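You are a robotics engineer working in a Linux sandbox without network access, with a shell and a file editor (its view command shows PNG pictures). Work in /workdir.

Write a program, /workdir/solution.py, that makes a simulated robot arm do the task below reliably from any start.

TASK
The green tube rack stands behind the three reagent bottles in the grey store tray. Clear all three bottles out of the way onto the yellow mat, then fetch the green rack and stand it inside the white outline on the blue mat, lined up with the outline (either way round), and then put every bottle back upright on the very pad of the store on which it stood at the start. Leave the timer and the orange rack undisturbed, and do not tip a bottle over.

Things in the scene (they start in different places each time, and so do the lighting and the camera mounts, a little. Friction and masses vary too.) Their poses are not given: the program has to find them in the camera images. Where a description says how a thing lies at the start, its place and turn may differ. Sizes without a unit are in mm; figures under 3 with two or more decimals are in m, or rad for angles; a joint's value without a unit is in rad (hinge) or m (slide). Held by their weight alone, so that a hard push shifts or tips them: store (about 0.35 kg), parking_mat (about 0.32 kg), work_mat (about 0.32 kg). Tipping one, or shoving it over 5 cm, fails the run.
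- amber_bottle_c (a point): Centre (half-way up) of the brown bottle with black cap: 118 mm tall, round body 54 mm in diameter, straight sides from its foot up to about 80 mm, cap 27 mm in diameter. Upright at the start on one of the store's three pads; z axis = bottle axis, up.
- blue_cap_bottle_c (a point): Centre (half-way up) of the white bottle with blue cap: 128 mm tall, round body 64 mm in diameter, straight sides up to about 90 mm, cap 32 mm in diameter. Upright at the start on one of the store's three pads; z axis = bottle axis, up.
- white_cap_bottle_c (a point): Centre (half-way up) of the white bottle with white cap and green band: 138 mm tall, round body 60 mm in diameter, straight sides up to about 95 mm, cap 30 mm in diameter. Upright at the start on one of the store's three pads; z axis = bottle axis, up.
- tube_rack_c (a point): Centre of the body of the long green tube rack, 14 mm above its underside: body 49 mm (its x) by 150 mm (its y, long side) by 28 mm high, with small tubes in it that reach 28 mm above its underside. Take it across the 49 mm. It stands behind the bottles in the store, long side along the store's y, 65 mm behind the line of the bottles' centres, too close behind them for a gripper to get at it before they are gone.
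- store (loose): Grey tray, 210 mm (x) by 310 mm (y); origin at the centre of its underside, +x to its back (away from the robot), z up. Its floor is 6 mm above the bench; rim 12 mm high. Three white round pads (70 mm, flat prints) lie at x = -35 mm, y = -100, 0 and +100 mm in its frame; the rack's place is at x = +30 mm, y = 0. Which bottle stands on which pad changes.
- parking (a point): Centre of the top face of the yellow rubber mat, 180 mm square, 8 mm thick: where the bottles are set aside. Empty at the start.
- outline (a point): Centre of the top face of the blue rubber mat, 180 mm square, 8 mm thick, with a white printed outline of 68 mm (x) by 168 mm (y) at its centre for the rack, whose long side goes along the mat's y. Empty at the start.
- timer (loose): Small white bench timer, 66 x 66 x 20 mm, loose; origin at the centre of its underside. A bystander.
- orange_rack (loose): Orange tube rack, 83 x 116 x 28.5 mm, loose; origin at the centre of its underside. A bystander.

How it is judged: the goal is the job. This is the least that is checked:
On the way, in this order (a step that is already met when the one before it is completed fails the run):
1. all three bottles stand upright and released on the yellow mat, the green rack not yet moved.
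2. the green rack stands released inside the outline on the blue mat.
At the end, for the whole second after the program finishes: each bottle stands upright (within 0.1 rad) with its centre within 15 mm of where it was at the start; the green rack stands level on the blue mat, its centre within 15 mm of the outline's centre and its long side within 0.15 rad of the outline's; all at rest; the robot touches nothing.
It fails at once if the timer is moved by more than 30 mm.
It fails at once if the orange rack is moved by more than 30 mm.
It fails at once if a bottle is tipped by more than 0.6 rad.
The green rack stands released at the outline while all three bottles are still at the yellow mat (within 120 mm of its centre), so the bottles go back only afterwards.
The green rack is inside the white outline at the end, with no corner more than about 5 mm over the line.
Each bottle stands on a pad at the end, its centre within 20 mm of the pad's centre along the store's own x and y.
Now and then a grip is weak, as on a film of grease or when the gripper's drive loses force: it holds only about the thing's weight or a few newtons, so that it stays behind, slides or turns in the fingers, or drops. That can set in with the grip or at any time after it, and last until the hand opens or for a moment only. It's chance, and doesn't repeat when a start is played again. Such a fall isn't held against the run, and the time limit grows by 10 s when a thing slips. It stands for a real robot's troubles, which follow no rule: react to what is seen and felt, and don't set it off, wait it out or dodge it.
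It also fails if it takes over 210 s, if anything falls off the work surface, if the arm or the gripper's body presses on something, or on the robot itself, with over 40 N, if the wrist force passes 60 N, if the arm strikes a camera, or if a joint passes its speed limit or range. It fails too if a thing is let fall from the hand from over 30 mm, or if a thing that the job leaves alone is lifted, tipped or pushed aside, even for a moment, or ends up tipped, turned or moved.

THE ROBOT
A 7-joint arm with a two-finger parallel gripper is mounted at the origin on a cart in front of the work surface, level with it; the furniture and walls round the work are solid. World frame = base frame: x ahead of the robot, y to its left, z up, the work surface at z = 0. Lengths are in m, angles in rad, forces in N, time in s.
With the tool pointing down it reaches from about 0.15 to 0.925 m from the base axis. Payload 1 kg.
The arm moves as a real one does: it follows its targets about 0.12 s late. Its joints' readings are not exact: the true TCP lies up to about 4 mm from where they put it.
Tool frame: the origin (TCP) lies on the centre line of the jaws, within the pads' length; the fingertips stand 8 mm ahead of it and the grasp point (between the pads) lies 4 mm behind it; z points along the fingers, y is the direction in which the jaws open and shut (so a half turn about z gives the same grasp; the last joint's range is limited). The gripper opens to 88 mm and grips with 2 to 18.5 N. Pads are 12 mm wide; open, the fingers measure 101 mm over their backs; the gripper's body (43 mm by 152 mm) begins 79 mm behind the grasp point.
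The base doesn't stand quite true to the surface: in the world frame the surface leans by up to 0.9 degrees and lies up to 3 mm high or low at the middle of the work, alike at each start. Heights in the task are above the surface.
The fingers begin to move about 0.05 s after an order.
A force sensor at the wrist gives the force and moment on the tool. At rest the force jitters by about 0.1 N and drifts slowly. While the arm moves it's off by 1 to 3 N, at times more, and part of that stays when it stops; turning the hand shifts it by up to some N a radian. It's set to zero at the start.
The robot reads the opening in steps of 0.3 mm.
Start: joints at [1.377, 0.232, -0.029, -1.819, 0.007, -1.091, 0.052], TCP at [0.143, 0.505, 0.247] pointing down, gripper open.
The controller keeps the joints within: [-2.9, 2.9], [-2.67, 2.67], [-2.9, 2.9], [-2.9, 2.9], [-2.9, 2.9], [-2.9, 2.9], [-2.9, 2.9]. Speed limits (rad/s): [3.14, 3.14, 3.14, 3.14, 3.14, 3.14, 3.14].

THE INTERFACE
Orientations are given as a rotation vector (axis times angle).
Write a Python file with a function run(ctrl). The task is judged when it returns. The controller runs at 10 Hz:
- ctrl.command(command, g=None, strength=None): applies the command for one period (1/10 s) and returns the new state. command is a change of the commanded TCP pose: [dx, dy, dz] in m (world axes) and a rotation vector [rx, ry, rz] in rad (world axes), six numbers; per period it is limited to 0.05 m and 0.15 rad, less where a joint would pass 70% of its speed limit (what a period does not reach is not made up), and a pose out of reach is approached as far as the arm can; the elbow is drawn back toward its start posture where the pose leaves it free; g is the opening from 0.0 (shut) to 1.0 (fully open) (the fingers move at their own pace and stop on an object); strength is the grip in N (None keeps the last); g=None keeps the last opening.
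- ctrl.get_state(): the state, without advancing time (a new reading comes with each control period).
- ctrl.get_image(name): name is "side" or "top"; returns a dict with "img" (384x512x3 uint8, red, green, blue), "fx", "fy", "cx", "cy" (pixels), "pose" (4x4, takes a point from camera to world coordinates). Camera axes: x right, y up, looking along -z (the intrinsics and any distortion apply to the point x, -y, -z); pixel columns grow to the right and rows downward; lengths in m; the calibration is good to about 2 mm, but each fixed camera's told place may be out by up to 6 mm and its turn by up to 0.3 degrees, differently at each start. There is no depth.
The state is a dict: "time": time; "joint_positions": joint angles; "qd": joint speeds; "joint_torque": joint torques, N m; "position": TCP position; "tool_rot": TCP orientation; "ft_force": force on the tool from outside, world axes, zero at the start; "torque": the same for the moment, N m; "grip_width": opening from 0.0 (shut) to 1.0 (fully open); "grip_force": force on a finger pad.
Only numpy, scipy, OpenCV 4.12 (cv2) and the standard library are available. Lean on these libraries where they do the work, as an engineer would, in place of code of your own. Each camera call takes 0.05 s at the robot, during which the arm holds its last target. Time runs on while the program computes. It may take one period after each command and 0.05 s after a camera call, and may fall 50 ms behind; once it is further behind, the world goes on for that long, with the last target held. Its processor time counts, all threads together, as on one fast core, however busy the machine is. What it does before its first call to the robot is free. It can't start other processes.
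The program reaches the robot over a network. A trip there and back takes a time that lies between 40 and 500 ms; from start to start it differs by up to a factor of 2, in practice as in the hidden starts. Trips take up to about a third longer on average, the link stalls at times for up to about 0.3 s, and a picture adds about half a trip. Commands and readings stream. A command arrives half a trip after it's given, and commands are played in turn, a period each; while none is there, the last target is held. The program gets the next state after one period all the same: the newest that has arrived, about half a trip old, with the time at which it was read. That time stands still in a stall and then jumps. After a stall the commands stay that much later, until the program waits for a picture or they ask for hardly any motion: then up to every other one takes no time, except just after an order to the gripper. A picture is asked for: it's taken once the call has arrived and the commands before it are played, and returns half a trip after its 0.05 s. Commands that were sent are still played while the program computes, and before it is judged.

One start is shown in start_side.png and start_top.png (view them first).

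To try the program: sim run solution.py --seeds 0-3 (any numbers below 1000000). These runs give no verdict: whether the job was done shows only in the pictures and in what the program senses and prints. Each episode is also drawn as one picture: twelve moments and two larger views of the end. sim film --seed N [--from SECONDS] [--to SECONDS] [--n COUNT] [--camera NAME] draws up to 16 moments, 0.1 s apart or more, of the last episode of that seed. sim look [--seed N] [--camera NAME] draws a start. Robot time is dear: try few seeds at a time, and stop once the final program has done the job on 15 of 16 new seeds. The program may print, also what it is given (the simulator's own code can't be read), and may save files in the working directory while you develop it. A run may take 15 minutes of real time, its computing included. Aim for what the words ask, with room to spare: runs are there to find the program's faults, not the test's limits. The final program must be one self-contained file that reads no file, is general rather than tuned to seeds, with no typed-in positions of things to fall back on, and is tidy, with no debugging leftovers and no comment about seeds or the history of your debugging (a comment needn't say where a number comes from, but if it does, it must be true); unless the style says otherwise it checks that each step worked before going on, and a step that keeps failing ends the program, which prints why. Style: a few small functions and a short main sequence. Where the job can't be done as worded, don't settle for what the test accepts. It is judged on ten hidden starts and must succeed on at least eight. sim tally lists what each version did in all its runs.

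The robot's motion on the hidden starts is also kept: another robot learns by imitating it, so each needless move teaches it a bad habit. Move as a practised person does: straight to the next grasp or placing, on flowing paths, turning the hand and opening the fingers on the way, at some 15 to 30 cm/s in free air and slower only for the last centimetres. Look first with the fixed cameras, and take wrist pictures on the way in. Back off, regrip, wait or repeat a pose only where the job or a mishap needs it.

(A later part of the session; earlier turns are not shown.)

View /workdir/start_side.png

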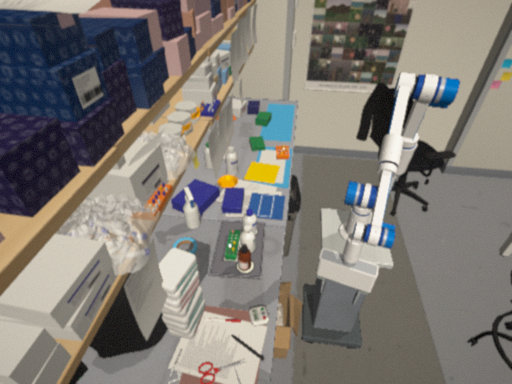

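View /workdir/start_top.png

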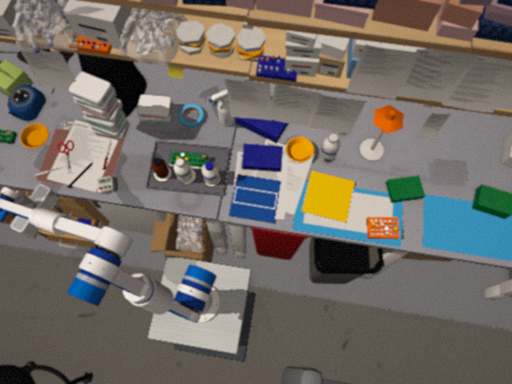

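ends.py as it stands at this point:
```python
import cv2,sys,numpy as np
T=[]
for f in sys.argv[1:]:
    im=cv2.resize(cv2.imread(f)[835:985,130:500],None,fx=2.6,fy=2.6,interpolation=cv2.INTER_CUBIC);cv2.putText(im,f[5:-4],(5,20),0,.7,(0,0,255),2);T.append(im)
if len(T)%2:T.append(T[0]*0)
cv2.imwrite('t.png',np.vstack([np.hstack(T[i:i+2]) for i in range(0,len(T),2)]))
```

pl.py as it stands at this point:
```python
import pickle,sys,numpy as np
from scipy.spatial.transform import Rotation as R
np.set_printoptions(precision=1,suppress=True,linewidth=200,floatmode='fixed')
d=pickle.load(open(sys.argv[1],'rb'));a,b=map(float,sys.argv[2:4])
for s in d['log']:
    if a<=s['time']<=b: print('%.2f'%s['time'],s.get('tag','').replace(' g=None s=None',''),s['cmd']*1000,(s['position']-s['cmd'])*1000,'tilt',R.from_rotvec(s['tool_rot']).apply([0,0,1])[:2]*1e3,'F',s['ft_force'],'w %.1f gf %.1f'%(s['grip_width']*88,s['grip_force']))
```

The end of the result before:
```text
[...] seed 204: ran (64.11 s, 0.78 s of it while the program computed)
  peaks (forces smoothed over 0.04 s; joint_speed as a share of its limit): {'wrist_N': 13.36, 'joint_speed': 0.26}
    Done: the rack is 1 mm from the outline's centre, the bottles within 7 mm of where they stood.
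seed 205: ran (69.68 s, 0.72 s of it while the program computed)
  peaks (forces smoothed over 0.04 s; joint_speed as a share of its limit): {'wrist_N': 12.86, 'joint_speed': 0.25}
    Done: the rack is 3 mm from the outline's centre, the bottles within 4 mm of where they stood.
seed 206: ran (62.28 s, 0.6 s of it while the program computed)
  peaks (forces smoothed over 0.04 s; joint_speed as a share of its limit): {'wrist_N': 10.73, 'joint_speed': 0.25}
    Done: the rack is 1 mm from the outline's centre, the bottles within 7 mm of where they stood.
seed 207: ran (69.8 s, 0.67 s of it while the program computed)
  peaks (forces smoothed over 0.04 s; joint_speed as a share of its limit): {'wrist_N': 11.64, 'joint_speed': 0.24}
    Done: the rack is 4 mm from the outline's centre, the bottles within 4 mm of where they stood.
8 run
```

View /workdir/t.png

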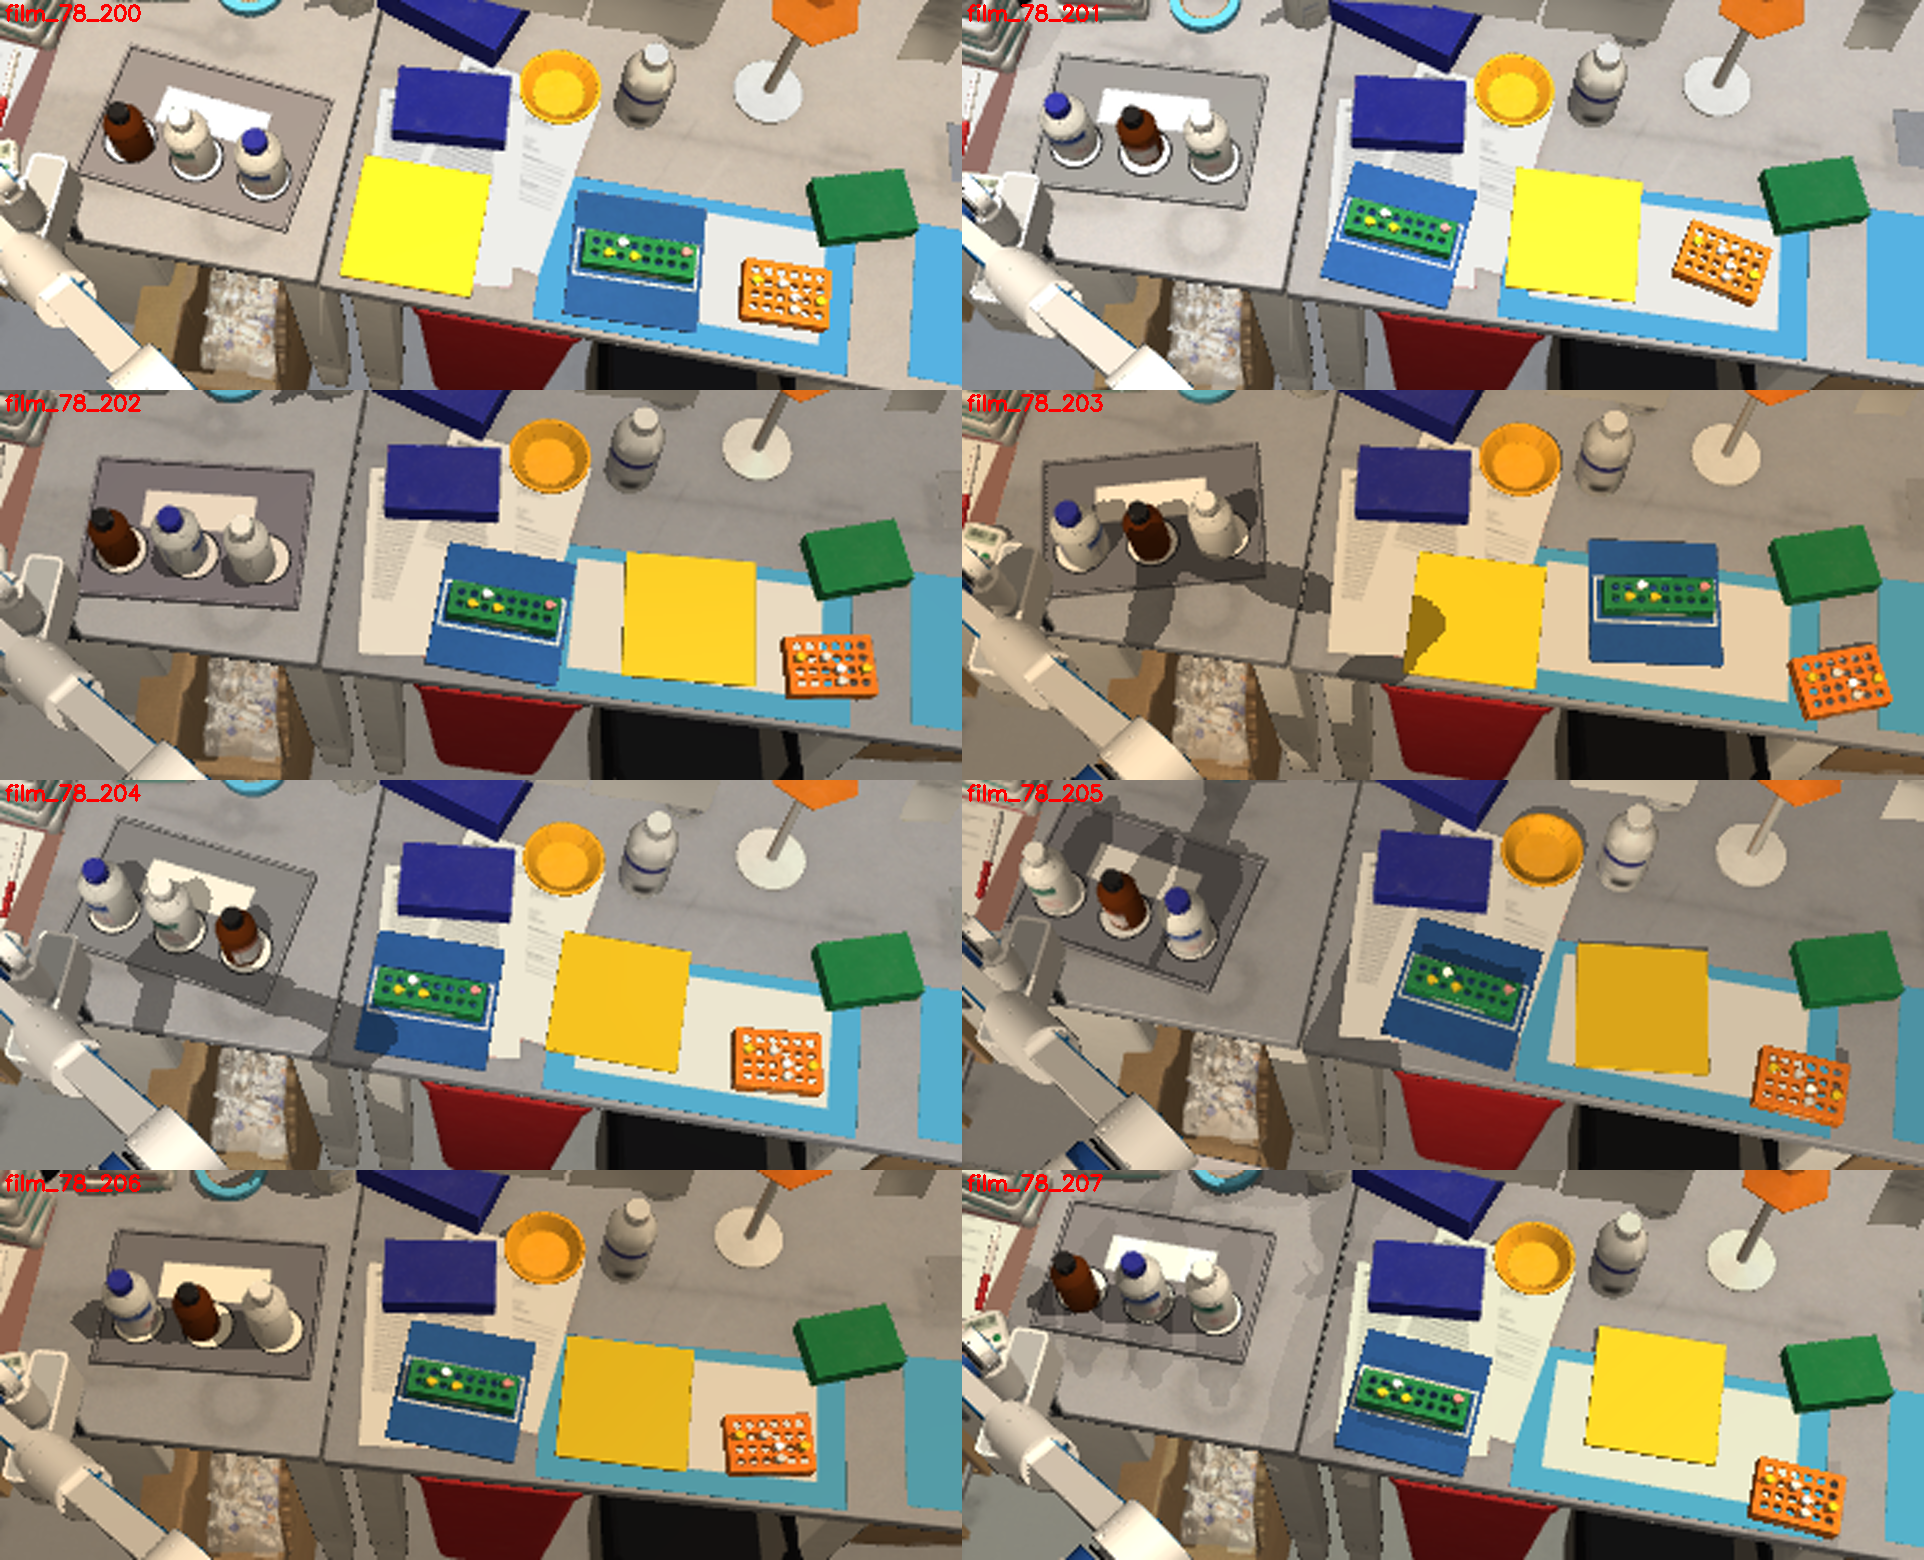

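```bash
cd /workdir; sim run solution.py --seeds 208-215 | grep -v -e printed -e drawn; python3 ends.py $(ls -t pics/film_* | head -8 | sort); sim tally
```

View /workdir/t.png

```text
seed 208: ran (62.35 s, 0.68 s of it while the program computed)
  peaks (forces smoothed over 0.04 s; joint_speed as a share of its limit): {'wrist_N': 13.28, 'joint_speed': 0.27}
    Done: the rack is 3 mm from the outline's centre, the bottles within 5 mm of where they stood.
seed 209: ran (56.38 s, 0.62 s of it while the program computed)
  peaks (forces smoothed over 0.04 s; joint_speed as a share of its limit): {'wrist_N': 16.44, 'joint_speed': 0.25}
    Done: the rack is 3 mm from the outline's centre, the bottles within 4 mm of where they stood.
seed 210: ran (60.98 s, 0.79 s of it while the program computed)
  peaks (forces smoothed over 0.04 s; joint_speed as a share of its limit): {'wrist_N': 13.27, 'joint_speed': 0.27}
    Done: the rack is 2 mm from the outline's centre, the bottles within 6 mm of where they stood.
seed 211: ran (53.54 s, 0.64 s of it while the program computed)
  peaks (forces smoothed over 0.04 s; joint_speed as a share of its limit): {'wrist_N': 12.15, 'joint_speed': 0.26}
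    Done: the rack is 4 mm from the outline's centre, the bottles within 3 mm of where they stood.
seed 212: ran (66.35 s, 0.57 s of it while the program computed)
  peaks (forces smoothed over 0.04 s; joint_speed as a share of its limit): {'wrist_N': 12.98, 'joint_speed': 0.25}
    Done: the rack is 2 mm from the outline's centre, the bottles within 5 mm of where they stood.
seed 213: ran (77.04 s, 0.78 s of it while the program computed)
  peaks (forces smoothed over 0.04 s; joint_speed as a share of its limit): {'wrist_N': 13.42, 'joint_speed': 0.25}
    green rack: 8 mm off the outline's centre
    green rack: 14 mm off the outline's centre
    Done: the rack is 7 mm from the outline's centre, the bottles within 4 mm of where they stood.
seed 214: ran (65.65 s, 0.62 s of it while the program computed)
  peaks (forces smoothed over 0.04 s; joint_speed as a share of its limit): {'wrist_N': 12.96, 'joint_speed': 0.26}
    Done: the rack is 2 mm from the outline's centre, the bottles within 6 mm of where they stood.
seed 215: ran (59.4 s, 0.84 s of it while the program computed)
  peaks (forces smoothed over 0.04 s; joint_speed as a share of its limit): {'wrist_N': 14.75, 'joint_speed': 0.25}
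    Done: the rack is 5 mm from the outline's centre, the bottles within 9 mm of where they stood.
8 run
version 1, cap.py: 16 runs, on seeds 0-7,106,108,110-111,116-117,123,125; peak wrist force 0 N, highest fall 0 mm, largest shift of a thing to be left alone 0 mm
version 2, e1.py: 1 runs, on seeds 6; peak wrist force 33 N, highest fall 0 mm, largest shift of a thing to be left alone 4 mm
version 3, dev.py: 4 runs, on seeds 0-3; peak wrist force 18 N, highest fall 0 mm, largest shift of a thing to be left alone 392 mm
version 4, dev.py: 4 runs, on seeds 2,4-5,7; peak wrist force 14 N, highest fall 0 mm, largest shift of a thing to be left alone 8 mm
version 5, f1.py: 2 runs, on seeds 8-9; peak wrist force 13 N, highest fall 37 mm, largest shift of a thing to be left alone 550 mm
version 6, f1.py: 1 runs, on seeds 9; peak wrist force 11 N, highest fall 30 mm, largest shift of a thing to be left alone 550 mm
version 7, f1.py: 1 runs, on seeds 8; peak wrist force 13 N, highest fall 104 mm, largest shift of a thing to be left alone 370 mm
version 8, dev.py: 6 runs, on seeds 10-15; peak wrist force 14 N, highest fall 0 mm, largest shift of a thing to be left alone 7 mm
version 9, look.py: 30 runs, on seeds 100-129; peak wrist force 0 N, highest fall 0 mm, largest shift of a thing to be left alone 0 mm
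version 10, f1.py: 2 runs, on seeds 8,13; peak wrist force 16 N, highest fall 37 mm, largest shift of a thing to be left alone 370 mm
version 11, dev.py: 3 runs, on seeds 106,110-111; peak wrist force 16 N, highest fall 0 mm, largest shift of a thing to be left alone 8 mm
version 12, solution.py as it stands: 16 runs, on seeds 200-215; peak wrist force 16 N, highest fall 0 mm, largest shift of a thing to be left alone 7 mm
```

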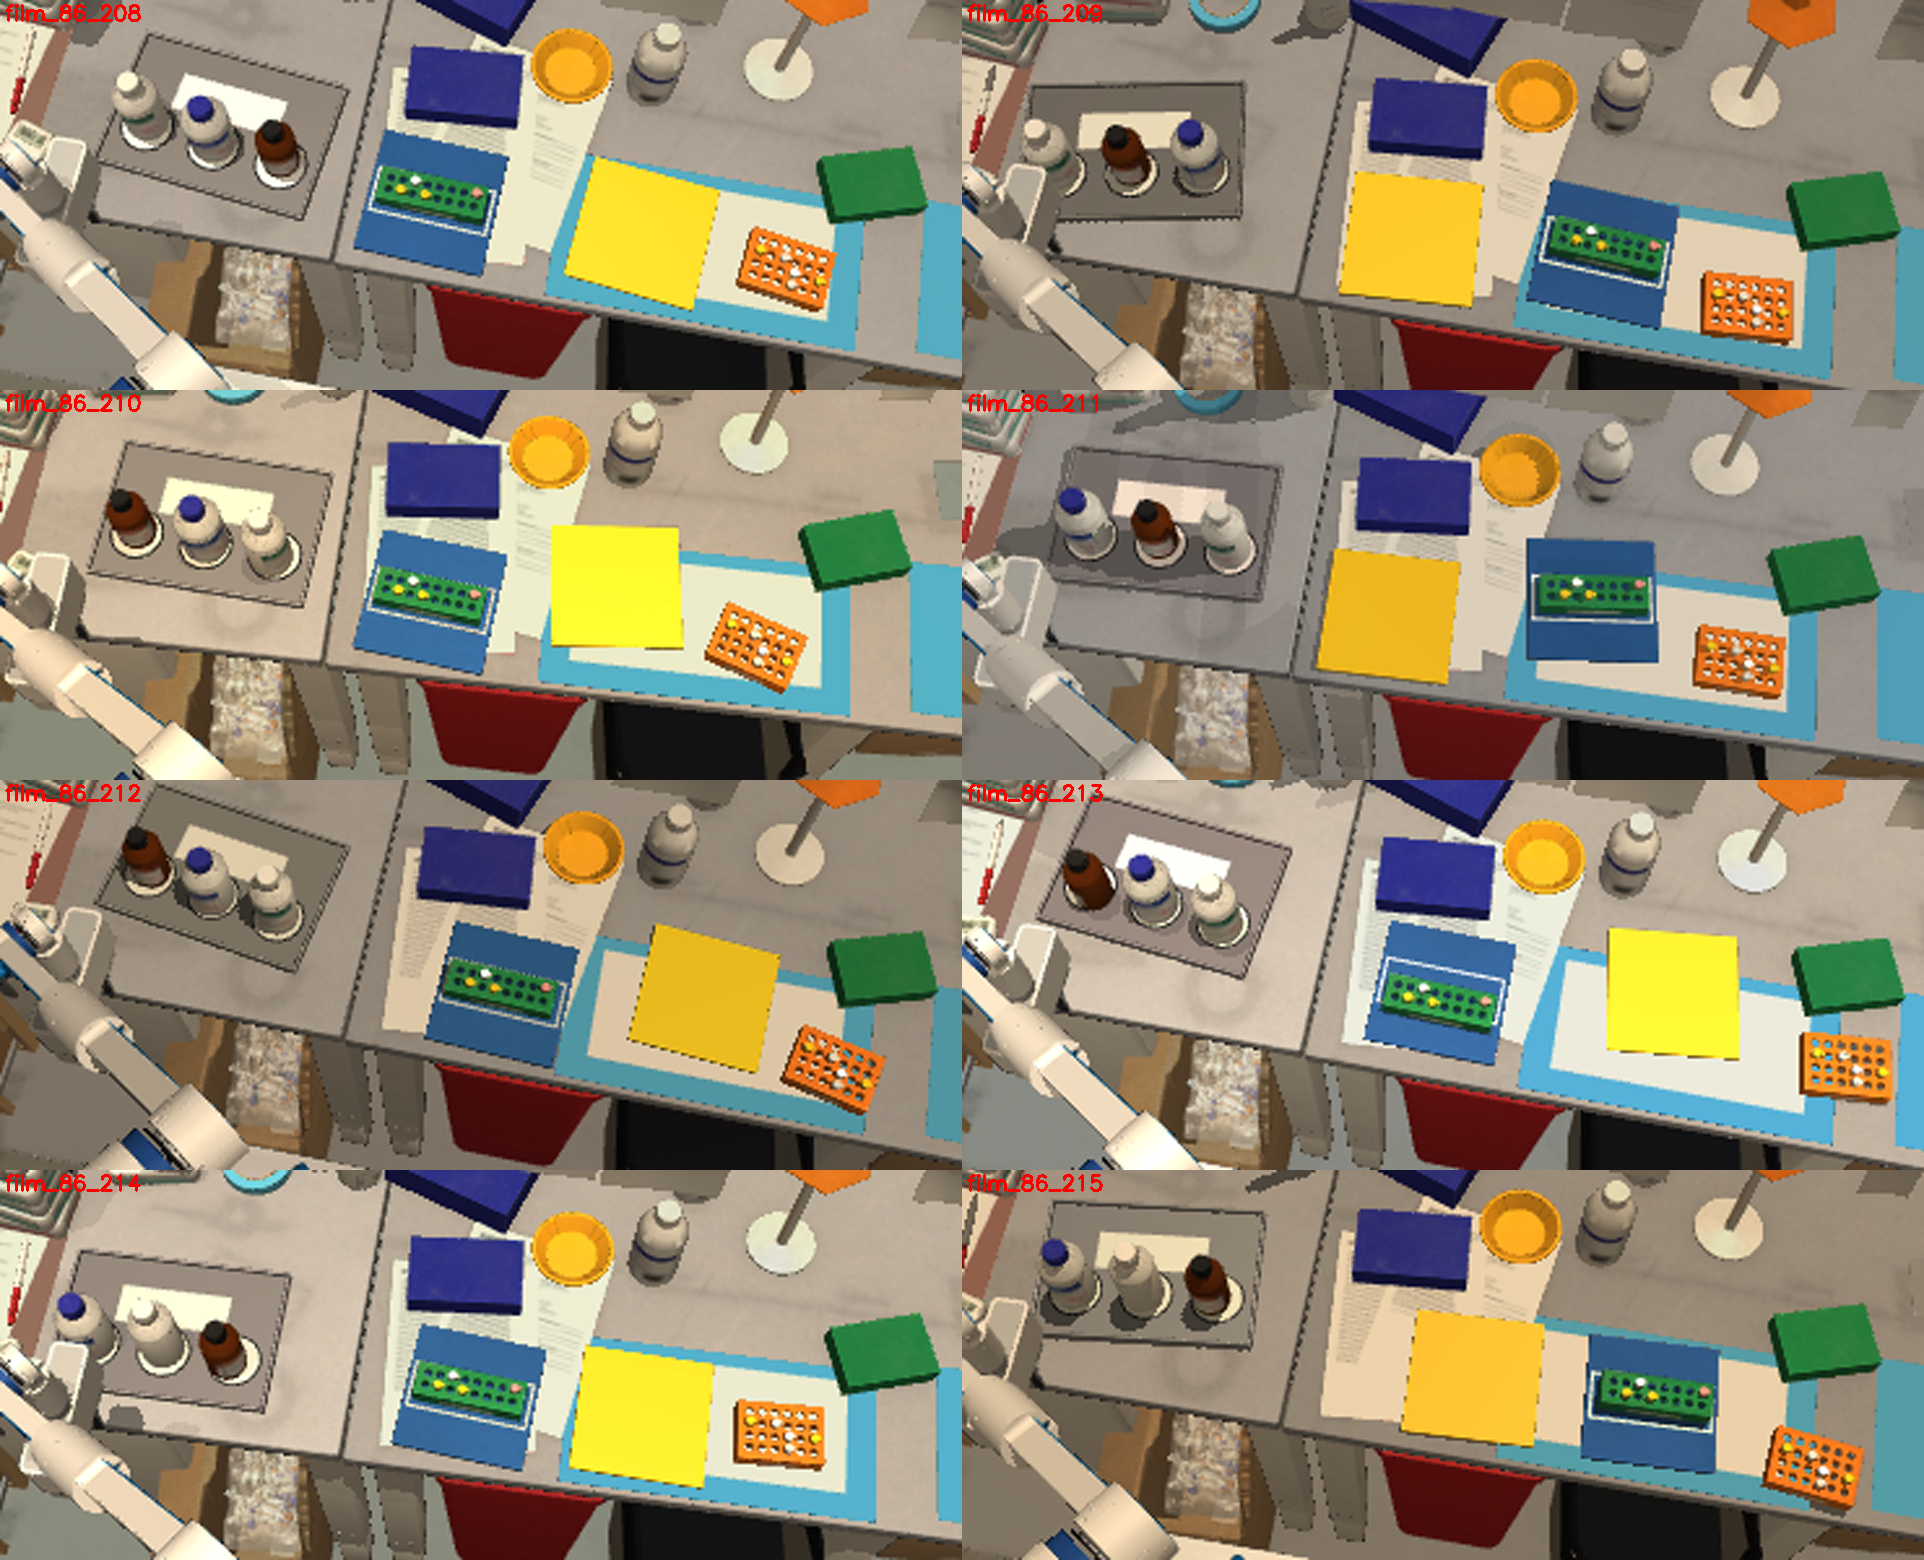

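```bash
cd /workdir; sim film --seed 213 --from 31 --to 46 --n 16 --camera top; python3 - <<'E'
import cv2,glob,os,numpy as np
f=max(glob.glob('pics/part_*'),key=os.path.getmtime);im=cv2.imread(f)
h,w=im.shape[0]//4,im.shape[1]//4
cv2.imwrite('t.png',np.vstack([np.hstack([cv2.resize(im[r*h+int(.36*h):r*h+int(.63*h),c*w+int(.36*w):c*w+int(.61*w)],(450,366),interpolation=cv2.INTER_CUBIC) for c in range(4)]) for r in range(4)]))
im=cv2.imread('pics/film_86_213.png');cv2.imwrite('s.png',np.hstack([cv2.resize(im[880:955,275:355],None,fx=9,fy=9,interpolation=cv2.INTER_CUBIC),cv2.resize(im[880:955,870:950],None,fx=9,fy=9,interpolation=cv2.INTER_CUBIC)]))
E
```

View /workdir/t.png

View /workdir/s.png

```text
picture: /workdir/pics/part_3_213.png
```

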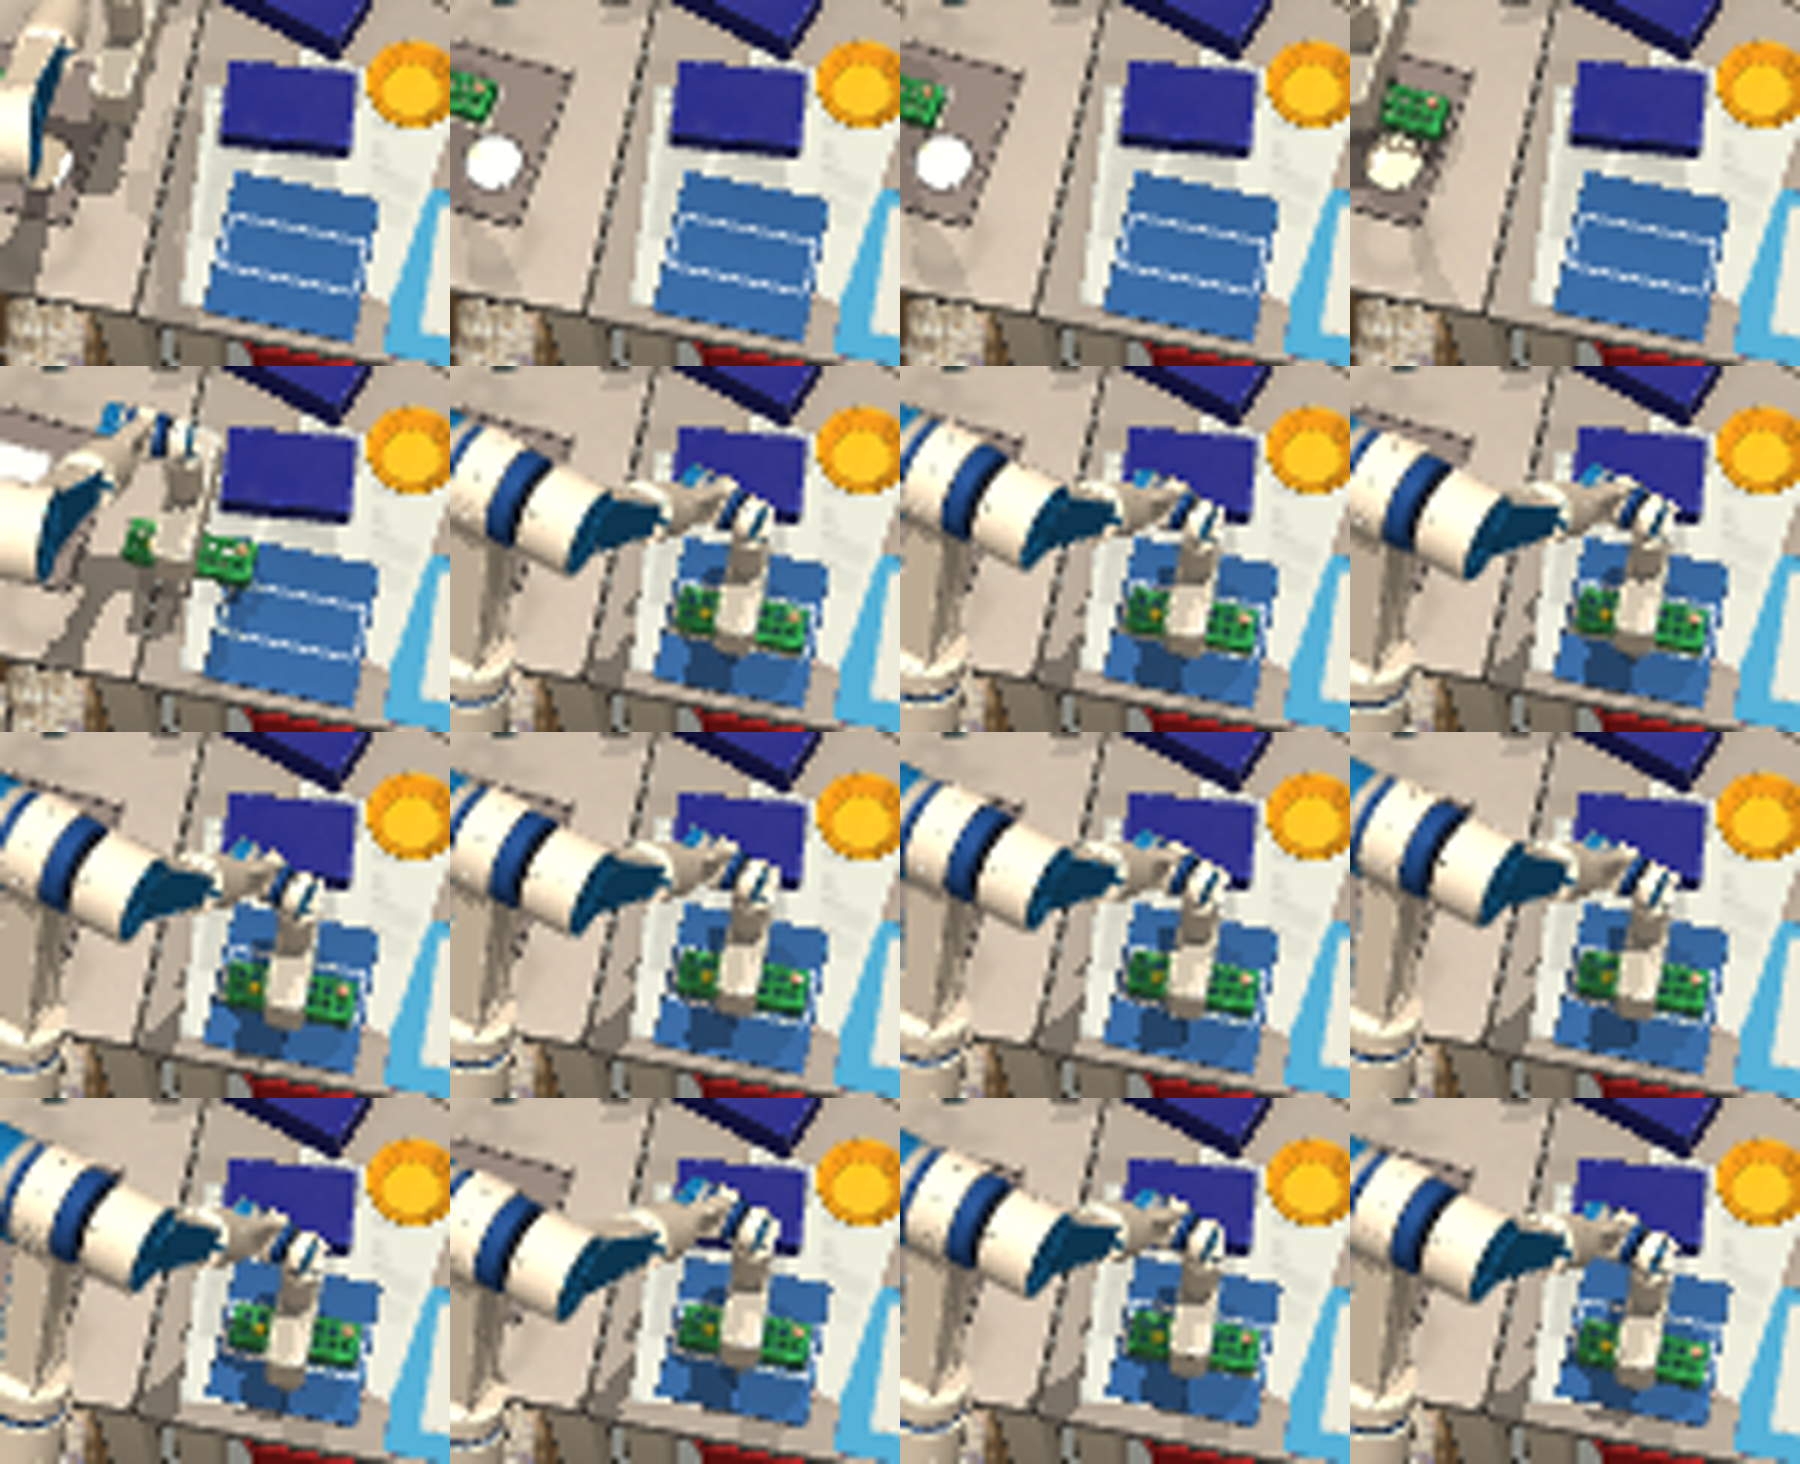

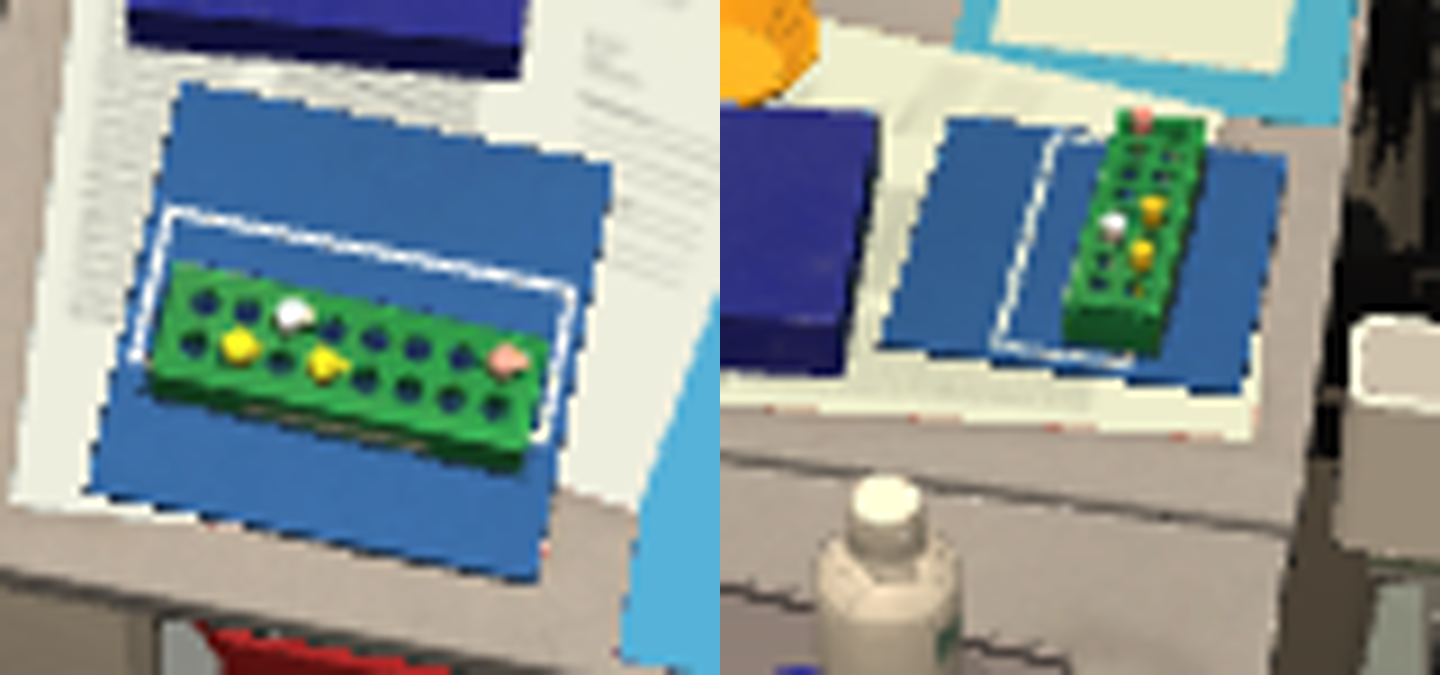

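```bash
cd /workdir; sim run dev.py --seeds 213; python3 pl.py $(ls -t data/r_* | head -1) 31.8 46 | cut -c1-150 | awk '$1<33.6 || $1>35.6'
```

```text
seed 213: ran (71.73 s, 1.06 s of it while the program computed)
  peaks (forces smoothed over 0.04 s; joint_speed as a share of its limit): {'wrist_N': 13.7, 'joint_speed': 0.25}
  printed:
    lean [-11.1  -0.4   0. ]
    w [-0.7, 1.7] 0.57 | b [-2.0, 2.3] 0.65 | a [-3.7, 5.3] 0.54 | g [-8.0, 0.3] 0.47 
    green rack: 8 mm off the outline's centre
    g [-6.7, -1.0] 0.46 
    a [0.0, -3.3] 0.54 0.64 | b [-1.0, -0.3] 0.51 0.55 | w [-5.3, 0.3] 0.3 0.54 | g [0.0, 2.0] 0.65 0.53 
    Done: the rack is 1 mm from the outline's centre, the bottles within 5 mm of where they stood.
    END from start [4.4, 1.2, 5.2] from pad [ -7.   1.  -1.   1. -11. -12.] rack [-0.7, 0.9, 8.0, 0.6]
    [2.1, 0.1, 0.5, -0.7, 0.5, -0.3, 0.1, -0.5] [-13.4  -1.    0. ] data/r_1975989.pkl j7 -2.38
    weak: []
seed 213 drawn, picture: /workdir/pics/film_87_213.png
1 run
31.86 3/92 [552.0 246.6  32.2] [ -1.9 -38.3  36.7] tilt [  3.5 -11.4] F [-0.1  0.2 -0.6] w 85.1 gf 0.0
31.95 3/93 [552.0 246.5  24.2] [ -1.3 -21.8  39.2] tilt [  3.1 -11.5] F [ 0.1 -0.0 -0.3] w 85.1 gf 0.0
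32.06 3/94 [552.0 246.4  19.1] [-0.4 -7.0 34.5] tilt [  3.1 -11.1] F [-0.4 -1.0 -0.1] w 85.1 gf 0.0
32.16 3/95 [552.0 246.4  16.6] [-0.6  0.2 25.4] tilt [  1.1 -11.0] F [-0.6 -0.3  0.1] w 85.1 gf 0.0
32.64 4/1 g=0.0 s=18.5 [552.0 246.4  16.6] [ 0.4 -0.0  0.7] tilt [  1.2 -12.8] F [-0.1 -0.3 -0.0] w 85.1 gf 0.0
32.65 4/2 [552.0 246.4  16.6] [ 0.4 -0.0  0.7] tilt [  1.3 -12.7] F [-0.1 -0.4 -0.2] w 85.1 gf 0.0
32.83 4/3 [552.0 246.4  16.6] [0.3 0.1 0.7] tilt [  1.4 -12.6] F [-0.0 -0.0  0.1] w 72.2 gf 0.0
32.93 4/4 [552.0 246.4  16.6] [0.3 0.0 0.6] tilt [  1.5 -12.7] F [ 0.1 -0.2  0.1] w 54.2 gf 0.1
33.01 4/5 [552.0 246.4  16.6] [ 0.2 -0.0  0.6] tilt [  1.2 -12.9] F [-0.1 -0.3  1.1] w 47.6 gf 18.5
33.13 4/6 [552.0 246.4  20.0] [ 0.2 -0.1 -2.9] tilt [  1.4 -12.8] F [0.4 0.2 1.5] w 47.6 gf 18.5
33.24 4/7 [552.0 246.5  28.1] [  0.1  -0.2 -11.0] tilt [  1.3 -12.8] F [ 0.3 -0.1  2.0] w 47.6 gf 18.5
33.33 4/8 [552.0 246.7  41.0] [ -0.0  -0.4 -23.8] tilt [  1.0 -12.9] F [0.3 0.1 1.0] w 47.6 gf 18.5
33.42 4/9 [549.7 239.7  56.3] [  0.8   6.1 -38.5] tilt [ -3.9 -14.9] F [-0.0 -0.6 -1.3] w 47.6 gf 18.5
33.49 4/10 [543.6 221.1  64.1] [  6.2  24.6 -43.1] tilt [ -5.5 -15.7] F [-0.1 -0.3 -2.1] w 47.6 gf 18.5
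33.54 4/11 [537.0 200.7  66.2] [ 12.9  45.0 -40.6] tilt [ -5.3 -15.7] F [ 0.2 -0.4 -2.0] w 47.6 gf 18.5
33.54 4/12 [530.4 180.2  66.5] [ 19.5  65.5 -40.9] tilt [ -5.3 -15.7] F [ 0.2 -0.4 -2.0] w 47.6 gf 18.5
35.62 4/31 [ 418.5 -166.5   39.4] [13.9 44.1 31.2] tilt [  0.3 -12.9] F [-0.2  0.4 -0.9] w 47.6 gf 18.5
35.73 4/32 g=0.0 s=7.0 [ 418.5 -166.6   31.5] [ 8.0 24.1 37.8] tilt [  3.2 -13.6] F [-0.4 -0.7 -0.8] w 47.6 gf 18.5
35.83 4/33 [ 418.6 -166.7   26.4] [ 3.6  9.7 37.1] tilt [  4.4 -14.2] F [-0.8 -1.1 -0.8] w 47.6 gf 18.5
35.93 4/34 [ 418.6 -166.7   24.2] [ 0.7  1.6 29.2] tilt [  3.4 -14.4] F [ 0.3 -0.8 -1.0] w 47.6 gf 18.5
36.03 4/35 [ 418.6 -166.7   23.7] [-0.8 -0.8 18.6] tilt [  0.7 -14.1] F [-0.1 -0.6 -0.5] w 47.9 gf 7.0
36.13 4/36 [ 418.6 -166.7   23.2] [-0.7 -0.3 10.3] tilt [ -0.4 -13.2] F [-0.8 -0.2 -0.8] w 47.9 gf 7.0
36.23 4/37 [ 418.6 -166.7   22.7] [-0.3  0.1  5.6] tilt [ -0.5 -12.9] F [ 0.2 -0.4 -1.2] w 47.9 gf 7.0
36.30 4/38 [ 418.6 -166.7   22.2] [-0.1  0.3  3.7] tilt [ -0.1 -12.8] F [-0.0  0.2 -1.4] w 47.9 gf 7.0
36.44 4/39 [ 418.6 -166.8   21.7] [0.2 0.2 2.6] tilt [  0.8 -13.0] F [-0.1  0.1 -1.0] w 47.9 gf 7.0
36.51 4/40 [ 418.6 -166.8   21.2] [0.3 0.1 2.8] tilt [  1.2 -13.1] F [-0.3 -0.1 -0.8] w 47.9 gf 7.0
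36.63 4/41 [ 418.6 -166.8   20.7] [0.2 0.1 2.8] tilt [  1.1 -13.0] F [-0.9  0.5  3.6] w 47.9 gf 7.0
36.72 4/42 [ 418.6 -166.7   24.5] [ 0.4 -0.1 -1.0] tilt [  1.6 -13.2] F [-1.5  1.0  6.5] w 47.9 gf 7.0
36.83 4/43 g=0.97 s=7.0 [ 418.6 -166.7   24.5] [ 0.4 -0.1 -1.1] tilt [  1.7 -13.2] F [-2.3  1.6 11.2] w 47.9 gf 7.0
36.85 4/44 [ 418.6 -166.7   24.5] [ 0.4 -0.1 -1.1] tilt [  1.8 -13.2] F [-2.1  1.6 11.1] w 47.9 gf 7.0
37.02 4/45 [ 418.6 -166.7   24.5] [ 0.6 -0.2 -1.3] tilt [  2.3 -13.5] F [-2.4  1.6 13.2] w 47.9 gf 7.0
37.14 4/46 [ 418.6 -166.7   24.5] [ 0.1 -0.0 -1.0] tilt [  0.7 -12.8] F [-0.1 -0.2  0.1] w 52.9 gf 0.0
37.64 4/47 [ 418.6 -166.7   27.1] [-0.2  0.1 -2.5] tilt [  0.5 -11.6] F [-0.2 -0.1  0.1] w 85.1 gf 0.0
37.73 4/48 [ 418.5 -166.6   34.1] [-0.2  0.0 -9.4] tilt [  0.6 -11.7] F [-0.0 -0.1 -0.1] w 85.1 gf 0.0
37.84 4/49 [ 418.5 -166.4   45.6] [ -0.6   0.0 -20.1] tilt [ -0.2 -11.2] F [-0.2 -0.1 -0.0] w 85.1 gf 0.0
37.93 4/50 [ 417.4 -166.2   61.2] [  0.2   0.0 -32.6] tilt [ -1.1 -10.3] F [-0.6 -0.3 -0.6] w 85.1 gf 0.0
38.02 4/51 [ 411.2 -166.0   58.6] [  6.9   0.1 -23.2] tilt [-0.7 -9.9] F [0.4 0.1 0.3] w 85.1 gf 0.0
38.15 4/52 [ 410.5 -166.1   46.4] [7.7 0.2 4.4] tilt [  0.7 -10.7] F [-0.2  0.2  0.5] w 85.1 gf 0.0
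38.25 4/53 [ 410.5 -166.2   36.8] [ 7.2 -0.3 23.0] tilt [  7.7 -13.2] F [0.1 0.1 1.2] w 85.1 gf 0.0
38.34 4/54 [ 410.5 -166.3   29.8] [ 3.9  0.2 26.9] tilt [  7.7 -13.7] F [-0.5 -0.2  0.2] w 85.1 gf 0.0
38.43 4/55 [ 410.5 -166.4   25.6] [ 1.0 -0.2 21.7] tilt [  3.8 -13.5] F [-0.7 -0.7  0.4] w 85.1 gf 0.0
38.53 4/56 [ 410.5 -166.4   23.9] [-0.2 -0.3 13.2] tilt [  0.4 -12.6] F [-0.2 -0.6 -0.1] w 85.1 gf 0.0
38.64 5/1 g=0.0 s=18.5 [ 410.5 -166.4   23.9] [-0.3 -0.1  5.7] tilt [ -0.4 -11.9] F [-0.1  0.0 -0.0] w 85.1 gf 0.0
38.72 5/2 [ 410.5 -166.4   23.9] [-0.2 -0.0  2.6] tilt [ -0.3 -11.8] F [-0.1 -0.1 -0.3] w 85.1 gf 0.0
38.83 5/3 [ 410.5 -166.4   23.9] [-0.0 -0.0  0.7] tilt [  0.4 -11.8] F [-0.1 -0.4  0.1] w 77.5 gf 0.0
38.95 5/4 [ 410.5 -166.4   23.9] [ 0.3 -0.1  0.5] tilt [  1.6 -12.1] F [-0.0 -0.3  0.1] w 57.2 gf 0.1
39.04 5/5 [ 410.5 -166.4   23.9] [ 0.2 -0.0  0.5] tilt [  1.4 -11.9] F [-0.2 -0.3  0.5] w 47.6 gf 18.5
39.14 5/6 [ 410.5 -166.4   26.1] [ 0.2 -0.0 -1.7] tilt [  1.4 -11.9] F [-0.2 -0.2  0.5] w 47.6 gf 18.5
39.24 5/7 [ 410.5 -166.3   32.2] [ 0.2 -0.1 -7.7] tilt [  1.4 -11.9] F [-0.3 -0.2  0.4] w 47.6 gf 18.5
39.35 5/8 [ 412.4 -166.2   41.7] [ -2.1  -0.0 -17.2] tilt [  0.1 -11.4] F [-0.3 -0.3 -0.9] w 47.6 gf 18.5
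39.45 5/9 [ 421.8 -166.5   42.5] [-12.8   0.9 -15.5] tilt [-3.1 -9.7] F [-0.4 -0.4 -1.1] w 47.6 gf 18.5
39.53 5/10 g=0.0 s=7.0 [ 424.5 -166.7   35.0] [-15.3   1.6  -2.3] tilt [-4.0 -8.9] F [-0.5 -0.3 -1.4] w 47.6 gf 18.5
39.64 5/11 [ 424.5 -166.8   29.0] [-9.6  0.9 11.6] tilt [  0.6 -10.8] F [-0.6 -0.6 -0.4] w 47.9 gf 7.0
39.75 5/12 [ 424.5 -166.8   25.3] [-1.3 -0.1 15.7] tilt [  5.8 -13.0] F [ 0.2 -0.8 -0.9] w 47.9 gf 7.0
39.84 5/13 [ 424.5 -166.8   23.9] [-0.0 -0.4 11.2] tilt [  3.1 -12.9] F [-0.8 -0.5 -0.2] w 47.9 gf 7.0
39.94 5/14 [ 424.5 -166.8   23.4] [ 0.6 -0.7  6.0] tilt [  1.9 -13.1] F [-0.1 -0.6 -0.5] w 47.9 gf 7.0
40.04 5/15 [ 424.5 -166.9   22.9] [ 0.5 -0.1  3.1] tilt [  1.1 -12.6] F [-0.3 -0.2 -1.1] w 47.9 gf 7.0
40.14 5/16 [ 424.5 -166.9   22.4] [0.4 0.2 2.1] tilt [  1.0 -12.3] F [-0.1 -0.3 -0.1] w 47.9 gf 7.0
40.20 5/17 [ 424.5 -166.9   21.9] [0.4 0.2 2.5] tilt [  1.1 -12.2] F [-1.4  0.5  4.4] w 47.9 gf 7.0
40.35 5/18 [ 424.5 -166.8   25.5] [ 0.8 -0.1 -1.0] tilt [  2.4 -12.5] F [-2.0  1.2  9.5] w 47.9 gf 7.0
40.42 5/19 g=0.97 s=7.0 [ 424.5 -166.8   25.5] [ 0.9 -0.2 -1.1] tilt [  2.9 -12.6] F [-2.1  1.2 10.7] w 47.9 gf 7.0
40.55 5/20 [ 424.5 -166.8   25.5] [ 1.0 -0.2 -1.0] tilt [  3.1 -12.7] F [-0.1 -0.4  2.9] w 47.9 gf 7.0
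40.62 5/21 [ 424.5 -166.8   25.5] [ 0.5 -0.0 -0.9] tilt [  1.5 -12.0] F [-0.1 -0.2  0.1] w 52.9 gf 0.0
41.03 5/22 g=0.72 s=7.0 [ 424.5 -166.8   28.8] [ 0.2 -0.1 -3.1] tilt [  1.0 -11.8] F [-0.1 -0.3  0.3] w 85.1 gf 0.0
41.12 5/23 [ 424.5 -166.7   37.0] [  0.2  -0.0 -11.2] tilt [  1.1 -11.7] F [-0.2 -0.2 -0.2] w 85.1 gf 0.0
41.18 5/24 [ 424.5 -166.6   50.0] [ -0.2  -0.0 -23.9] tilt [  0.3 -11.4] F [-0.3 -0.4  0.1] w 80.8 gf 0.0
41.32 5/25 [ 426.8 -172.8   66.4] [ -3.8   6.7 -36.0] tilt [ -2.1 -10.2] F [ 0.1 -0.1 -0.1] w 64.8 gf 0.0
41.41 5/26 [ 432.4 -187.9   82.4] [ -8.9  22.0 -46.5] tilt [ -0.8 -10.1] F [ 0.3 -0.1 -0.7] w 63.2 gf 0.0
41.53 5/27 [ 440.0 -208.9   97.8] [-16.0  42.3 -48.8] tilt [-1.9 -9.9] F [-0.6 -0.2 -0.0] w 63.2 gf 0.0
41.62 5/28 [ 448.0 -230.8  112.7] [-21.7  60.5 -51.1] tilt [ -0.9 -10.1] F [-0.6 -0.0  0.7] w 62.9 gf 0.0
41.73 5/29 [ 455.8 -252.4  128.3] [-23.8  69.0 -49.2] tilt [  0.6 -10.5] F [-0.1 -0.7 -0.2] w 62.9 gf 0.0
41.83 5/30 [ 463.7 -274.0  143.8] [-24.4  71.8 -49.0] tilt [  1.4 -10.9] F [-0.6 -0.4  0.8] w 62.9 gf 0.0
41.92 5/31 [ 472.0 -296.9  156.9] [-24.8  73.3 -46.8] tilt [  1.9 -11.2] F [-0.1 -0.5 -0.1] w 62.9 gf 0.0
42.02 5/32 [ 481.0 -321.9  164.9] [-25.9  76.4 -38.5] tilt [  3.6 -12.1] F [0.9 0.0 0.7] w 62.9 gf 0.0
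42.12 5/33 [ 490.2 -347.2  171.4] [-28.0  81.2 -30.5] tilt [  4.2 -12.8] F [ 0.6 -0.6 -0.3] w 62.9 gf 0.0
42.14 5/34 [ 498.7 -370.8  176.5] [-34.6  99.1 -32.0] tilt [  4.3 -13.1] F [ 0.0 -0.2  0.1] w 62.9 gf 0.0
42.33 5/35 [ 506.4 -392.1  176.4] [-27.2  76.2 -10.8] tilt [  4.3 -14.3] F [-1.2 -0.1 -0.7] w 62.9 gf 0.0
42.42 5/36 [ 512.9 -410.1  172.1] [-24.7  69.4   0.4] tilt [  3.9 -14.4] F [ 1.1 -0.6 -0.0] w 62.9 gf 0.0
42.53 5/37 [ 517.2 -422.2  161.7] [-19.7  55.5  16.1] tilt [  4.1 -14.9] F [-0.2 -0.1  0.4] w 62.9 gf 0.0
42.63 5/38 [ 518.1 -424.9  148.4] [-12.9  36.6  30.3] tilt [  4.4 -15.4] F [-1.3  0.1  0.3] w 62.9 gf 0.0
42.73 5/39 [ 518.2 -425.0  137.5] [-6.9 19.7 37.9] tilt [  4.6 -15.8] F [-0.3 -0.7  1.1] w 62.9 gf 0.0
42.82 5/40 [ 518.2 -425.1  129.5] [-2.8  7.6 37.7] tilt [  3.6 -15.2] F [ 0.1 -1.4  0.8] w 62.9 gf 0.0
42.93 5/41 [ 518.2 -425.2  124.5] [-0.5  1.4 27.5] tilt [  2.1 -13.3] F [ 0.2 -0.7 -0.5] w 62.9 gf 0.0
43.01 5/42 [ 518.2 -425.2  122.3] [ 0.3  0.5 21.1] tilt [  1.9 -12.7] F [-0.7 -0.5  0.1] w 62.9 gf 0.0
43.10 6/1 g=0.0 s=18.5 [ 518.2 -425.2  122.3] [ 0.3  0.6 12.3] tilt [  1.2 -11.9] F [-0.6 -0.4  0.1] w 62.9 gf 0.0
43.23 6/2 [ 518.2 -425.2  122.3] [0.2 0.6 4.1] tilt [  0.9 -11.6] F [-0.4 -0.0 -0.4] w 62.9 gf 0.0
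43.33 6/3 [ 518.2 -425.2  122.3] [0.2 0.4 1.5] tilt [  0.9 -11.7] F [-0.4 -0.3  0.4] w 59.9 gf 0.0
43.41 6/4 [ 518.2 -425.2  122.3] [0.2 0.2 0.9] tilt [  1.2 -11.9] F [-0.4 -0.2  0.0] w 47.2 gf 0.0
43.50 6/5 [ 518.2 -425.2  122.3] [0.6 0.2 0.8] tilt [  2.0 -12.2] F [ 0.5 -0.1  0.4] w 30.6 gf 0.2
43.59 6/6 [ 518.2 -425.2  122.3] [0.5 0.0 0.6] tilt [  1.6 -12.2] F [ 0.3 -0.2  1.1] w 26.9 gf 18.3
43.73 6/7 [ 518.2 -425.2  126.1] [ 0.5 -0.3 -3.2] tilt [  1.6 -12.4] F [ 0.1 -0.1  2.3] w 26.9 gf 18.3
43.82 6/8 [ 518.2 -425.1  134.5] [  0.6  -0.5 -11.6] tilt [  1.6 -12.5] F [0.0 0.2 3.1] w 26.9 gf 18.3
43.92 6/9 [ 517.9 -417.8  144.9] [  0.9  -7.8 -22.0] tilt [  1.7 -12.4] F [ 0.1 -0.3  1.7] w 26.9 gf 18.3
44.02 6/10 [ 517.2 -401.4  152.5] [  0.1 -22.8 -28.9] tilt [-2.3 -8.9] F [-0.2 -0.3 -2.2] w 26.9 gf 18.3
44.12 6/11 [ 516.3 -380.9  158.8] [ -0.5 -42.1 -29.5] tilt [-4.8 -7.3] F [-0.7  0.7 -2.3] w 26.9 gf 18.3
44.21 6/12 [ 515.5 -359.9  164.1] [  0.4 -60.4 -24.8] tilt [ -2.0 -10.1] F [ 0.2 -0.4 -1.8] w 26.9 gf 18.3
44.33 6/13 [ 514.6 -338.5  167.3] [  2.4 -66.0 -15.2] tilt [  2.5 -13.2] F [-0.7 -0.6 -1.9] w 26.9 gf 18.3
44.42 6/14 [ 513.7 -316.9  167.9] [  2.6 -68.7  -9.8] tilt [  1.6 -12.0] F [ 0.6 -1.0 -1.7] w 26.9 gf 18.3
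44.52 6/15 [ 512.8 -295.2  167.7] [  2.8 -68.6  -4.3] tilt [  0.6 -11.2] F [-1.8  0.2 -0.9] w 26.9 gf 18.3
44.61 6/16 [ 511.9 -273.6  167.4] [  3.3 -72.4  -0.8] tilt [  1.2 -11.7] F [-1.7 -0.9 -1.3] w 26.9 gf 18.3
44.73 6/17 [ 511.0 -251.9  167.1] [  3.3 -68.8   1.3] tilt [  1.4 -11.8] F [-0.9 -0.8 -2.1] w 26.9 gf 18.3
44.83 6/18 [ 510.1 -230.3  166.8] [  3.2 -68.7   1.6] tilt [  1.0 -11.6] F [ 0.2  0.0 -1.2] w 26.9 gf 18.3
44.92 6/19 [ 509.2 -208.6  166.6] [  3.1 -68.6   1.6] tilt [  0.8 -11.5] F [-0.3 -1.2 -1.4] w 26.9 gf 18.3
45.02 6/20 [ 508.3 -187.0  166.3] [  3.0 -68.7   1.6] tilt [  0.8 -11.5] F [-1.0  0.8 -1.4] w 26.9 gf 18.3
45.12 6/21 [ 507.4 -165.3  166.0] [  3.0 -68.7   1.6] tilt [  0.8 -11.5] F [-1.1  0.4 -2.1] w 26.9 gf 18.3
45.23 6/22 [ 506.5 -143.7  165.7] [  2.8 -66.9   1.6] tilt [  0.8 -11.6] F [-0.3 -1.4 -2.7] w 26.9 gf 18.3
45.33 6/23 [ 505.6 -122.0  165.5] [  2.9 -68.8   1.7] tilt [  0.9 -11.6] F [-0.4 -0.5 -3.3] w 26.9 gf 18.3
45.42 6/24 [ 504.8 -100.4  165.2] [  2.8 -68.8   1.7] tilt [  0.9 -11.6] F [ 1.5 -0.6 -2.4] w 26.9 gf 18.3
45.52 6/25 [503.9 -78.7 164.9] [  2.8 -68.9   1.7] tilt [  0.9 -11.7] F [ 0.1 -0.2 -2.8] w 26.9 gf 18.3
45.62 6/26 [503.0 -57.1 164.6] [  2.8 -70.7   1.7] tilt [  1.0 -11.7] F [-1.2 -0.4 -2.7] w 26.9 gf 18.3
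45.71 6/27 [502.1 -35.4 164.4] [  2.8 -72.5   1.8] tilt [  1.0 -11.7] F [ 0.0 -0.6 -1.7] w 26.9 gf 18.3
45.81 6/28 [501.2 -13.8 164.1] [  2.8 -72.6   1.8] tilt [  1.1 -11.7] F [-0.3 -0.4 -2.0] w 26.9 gf 18.3
45.90 6/29 [500.3   7.9 163.8] [  2.8 -74.4   1.8] tilt [  1.1 -11.8] F [ 0.4 -1.0 -1.6] w 26.9 gf 18.3
```

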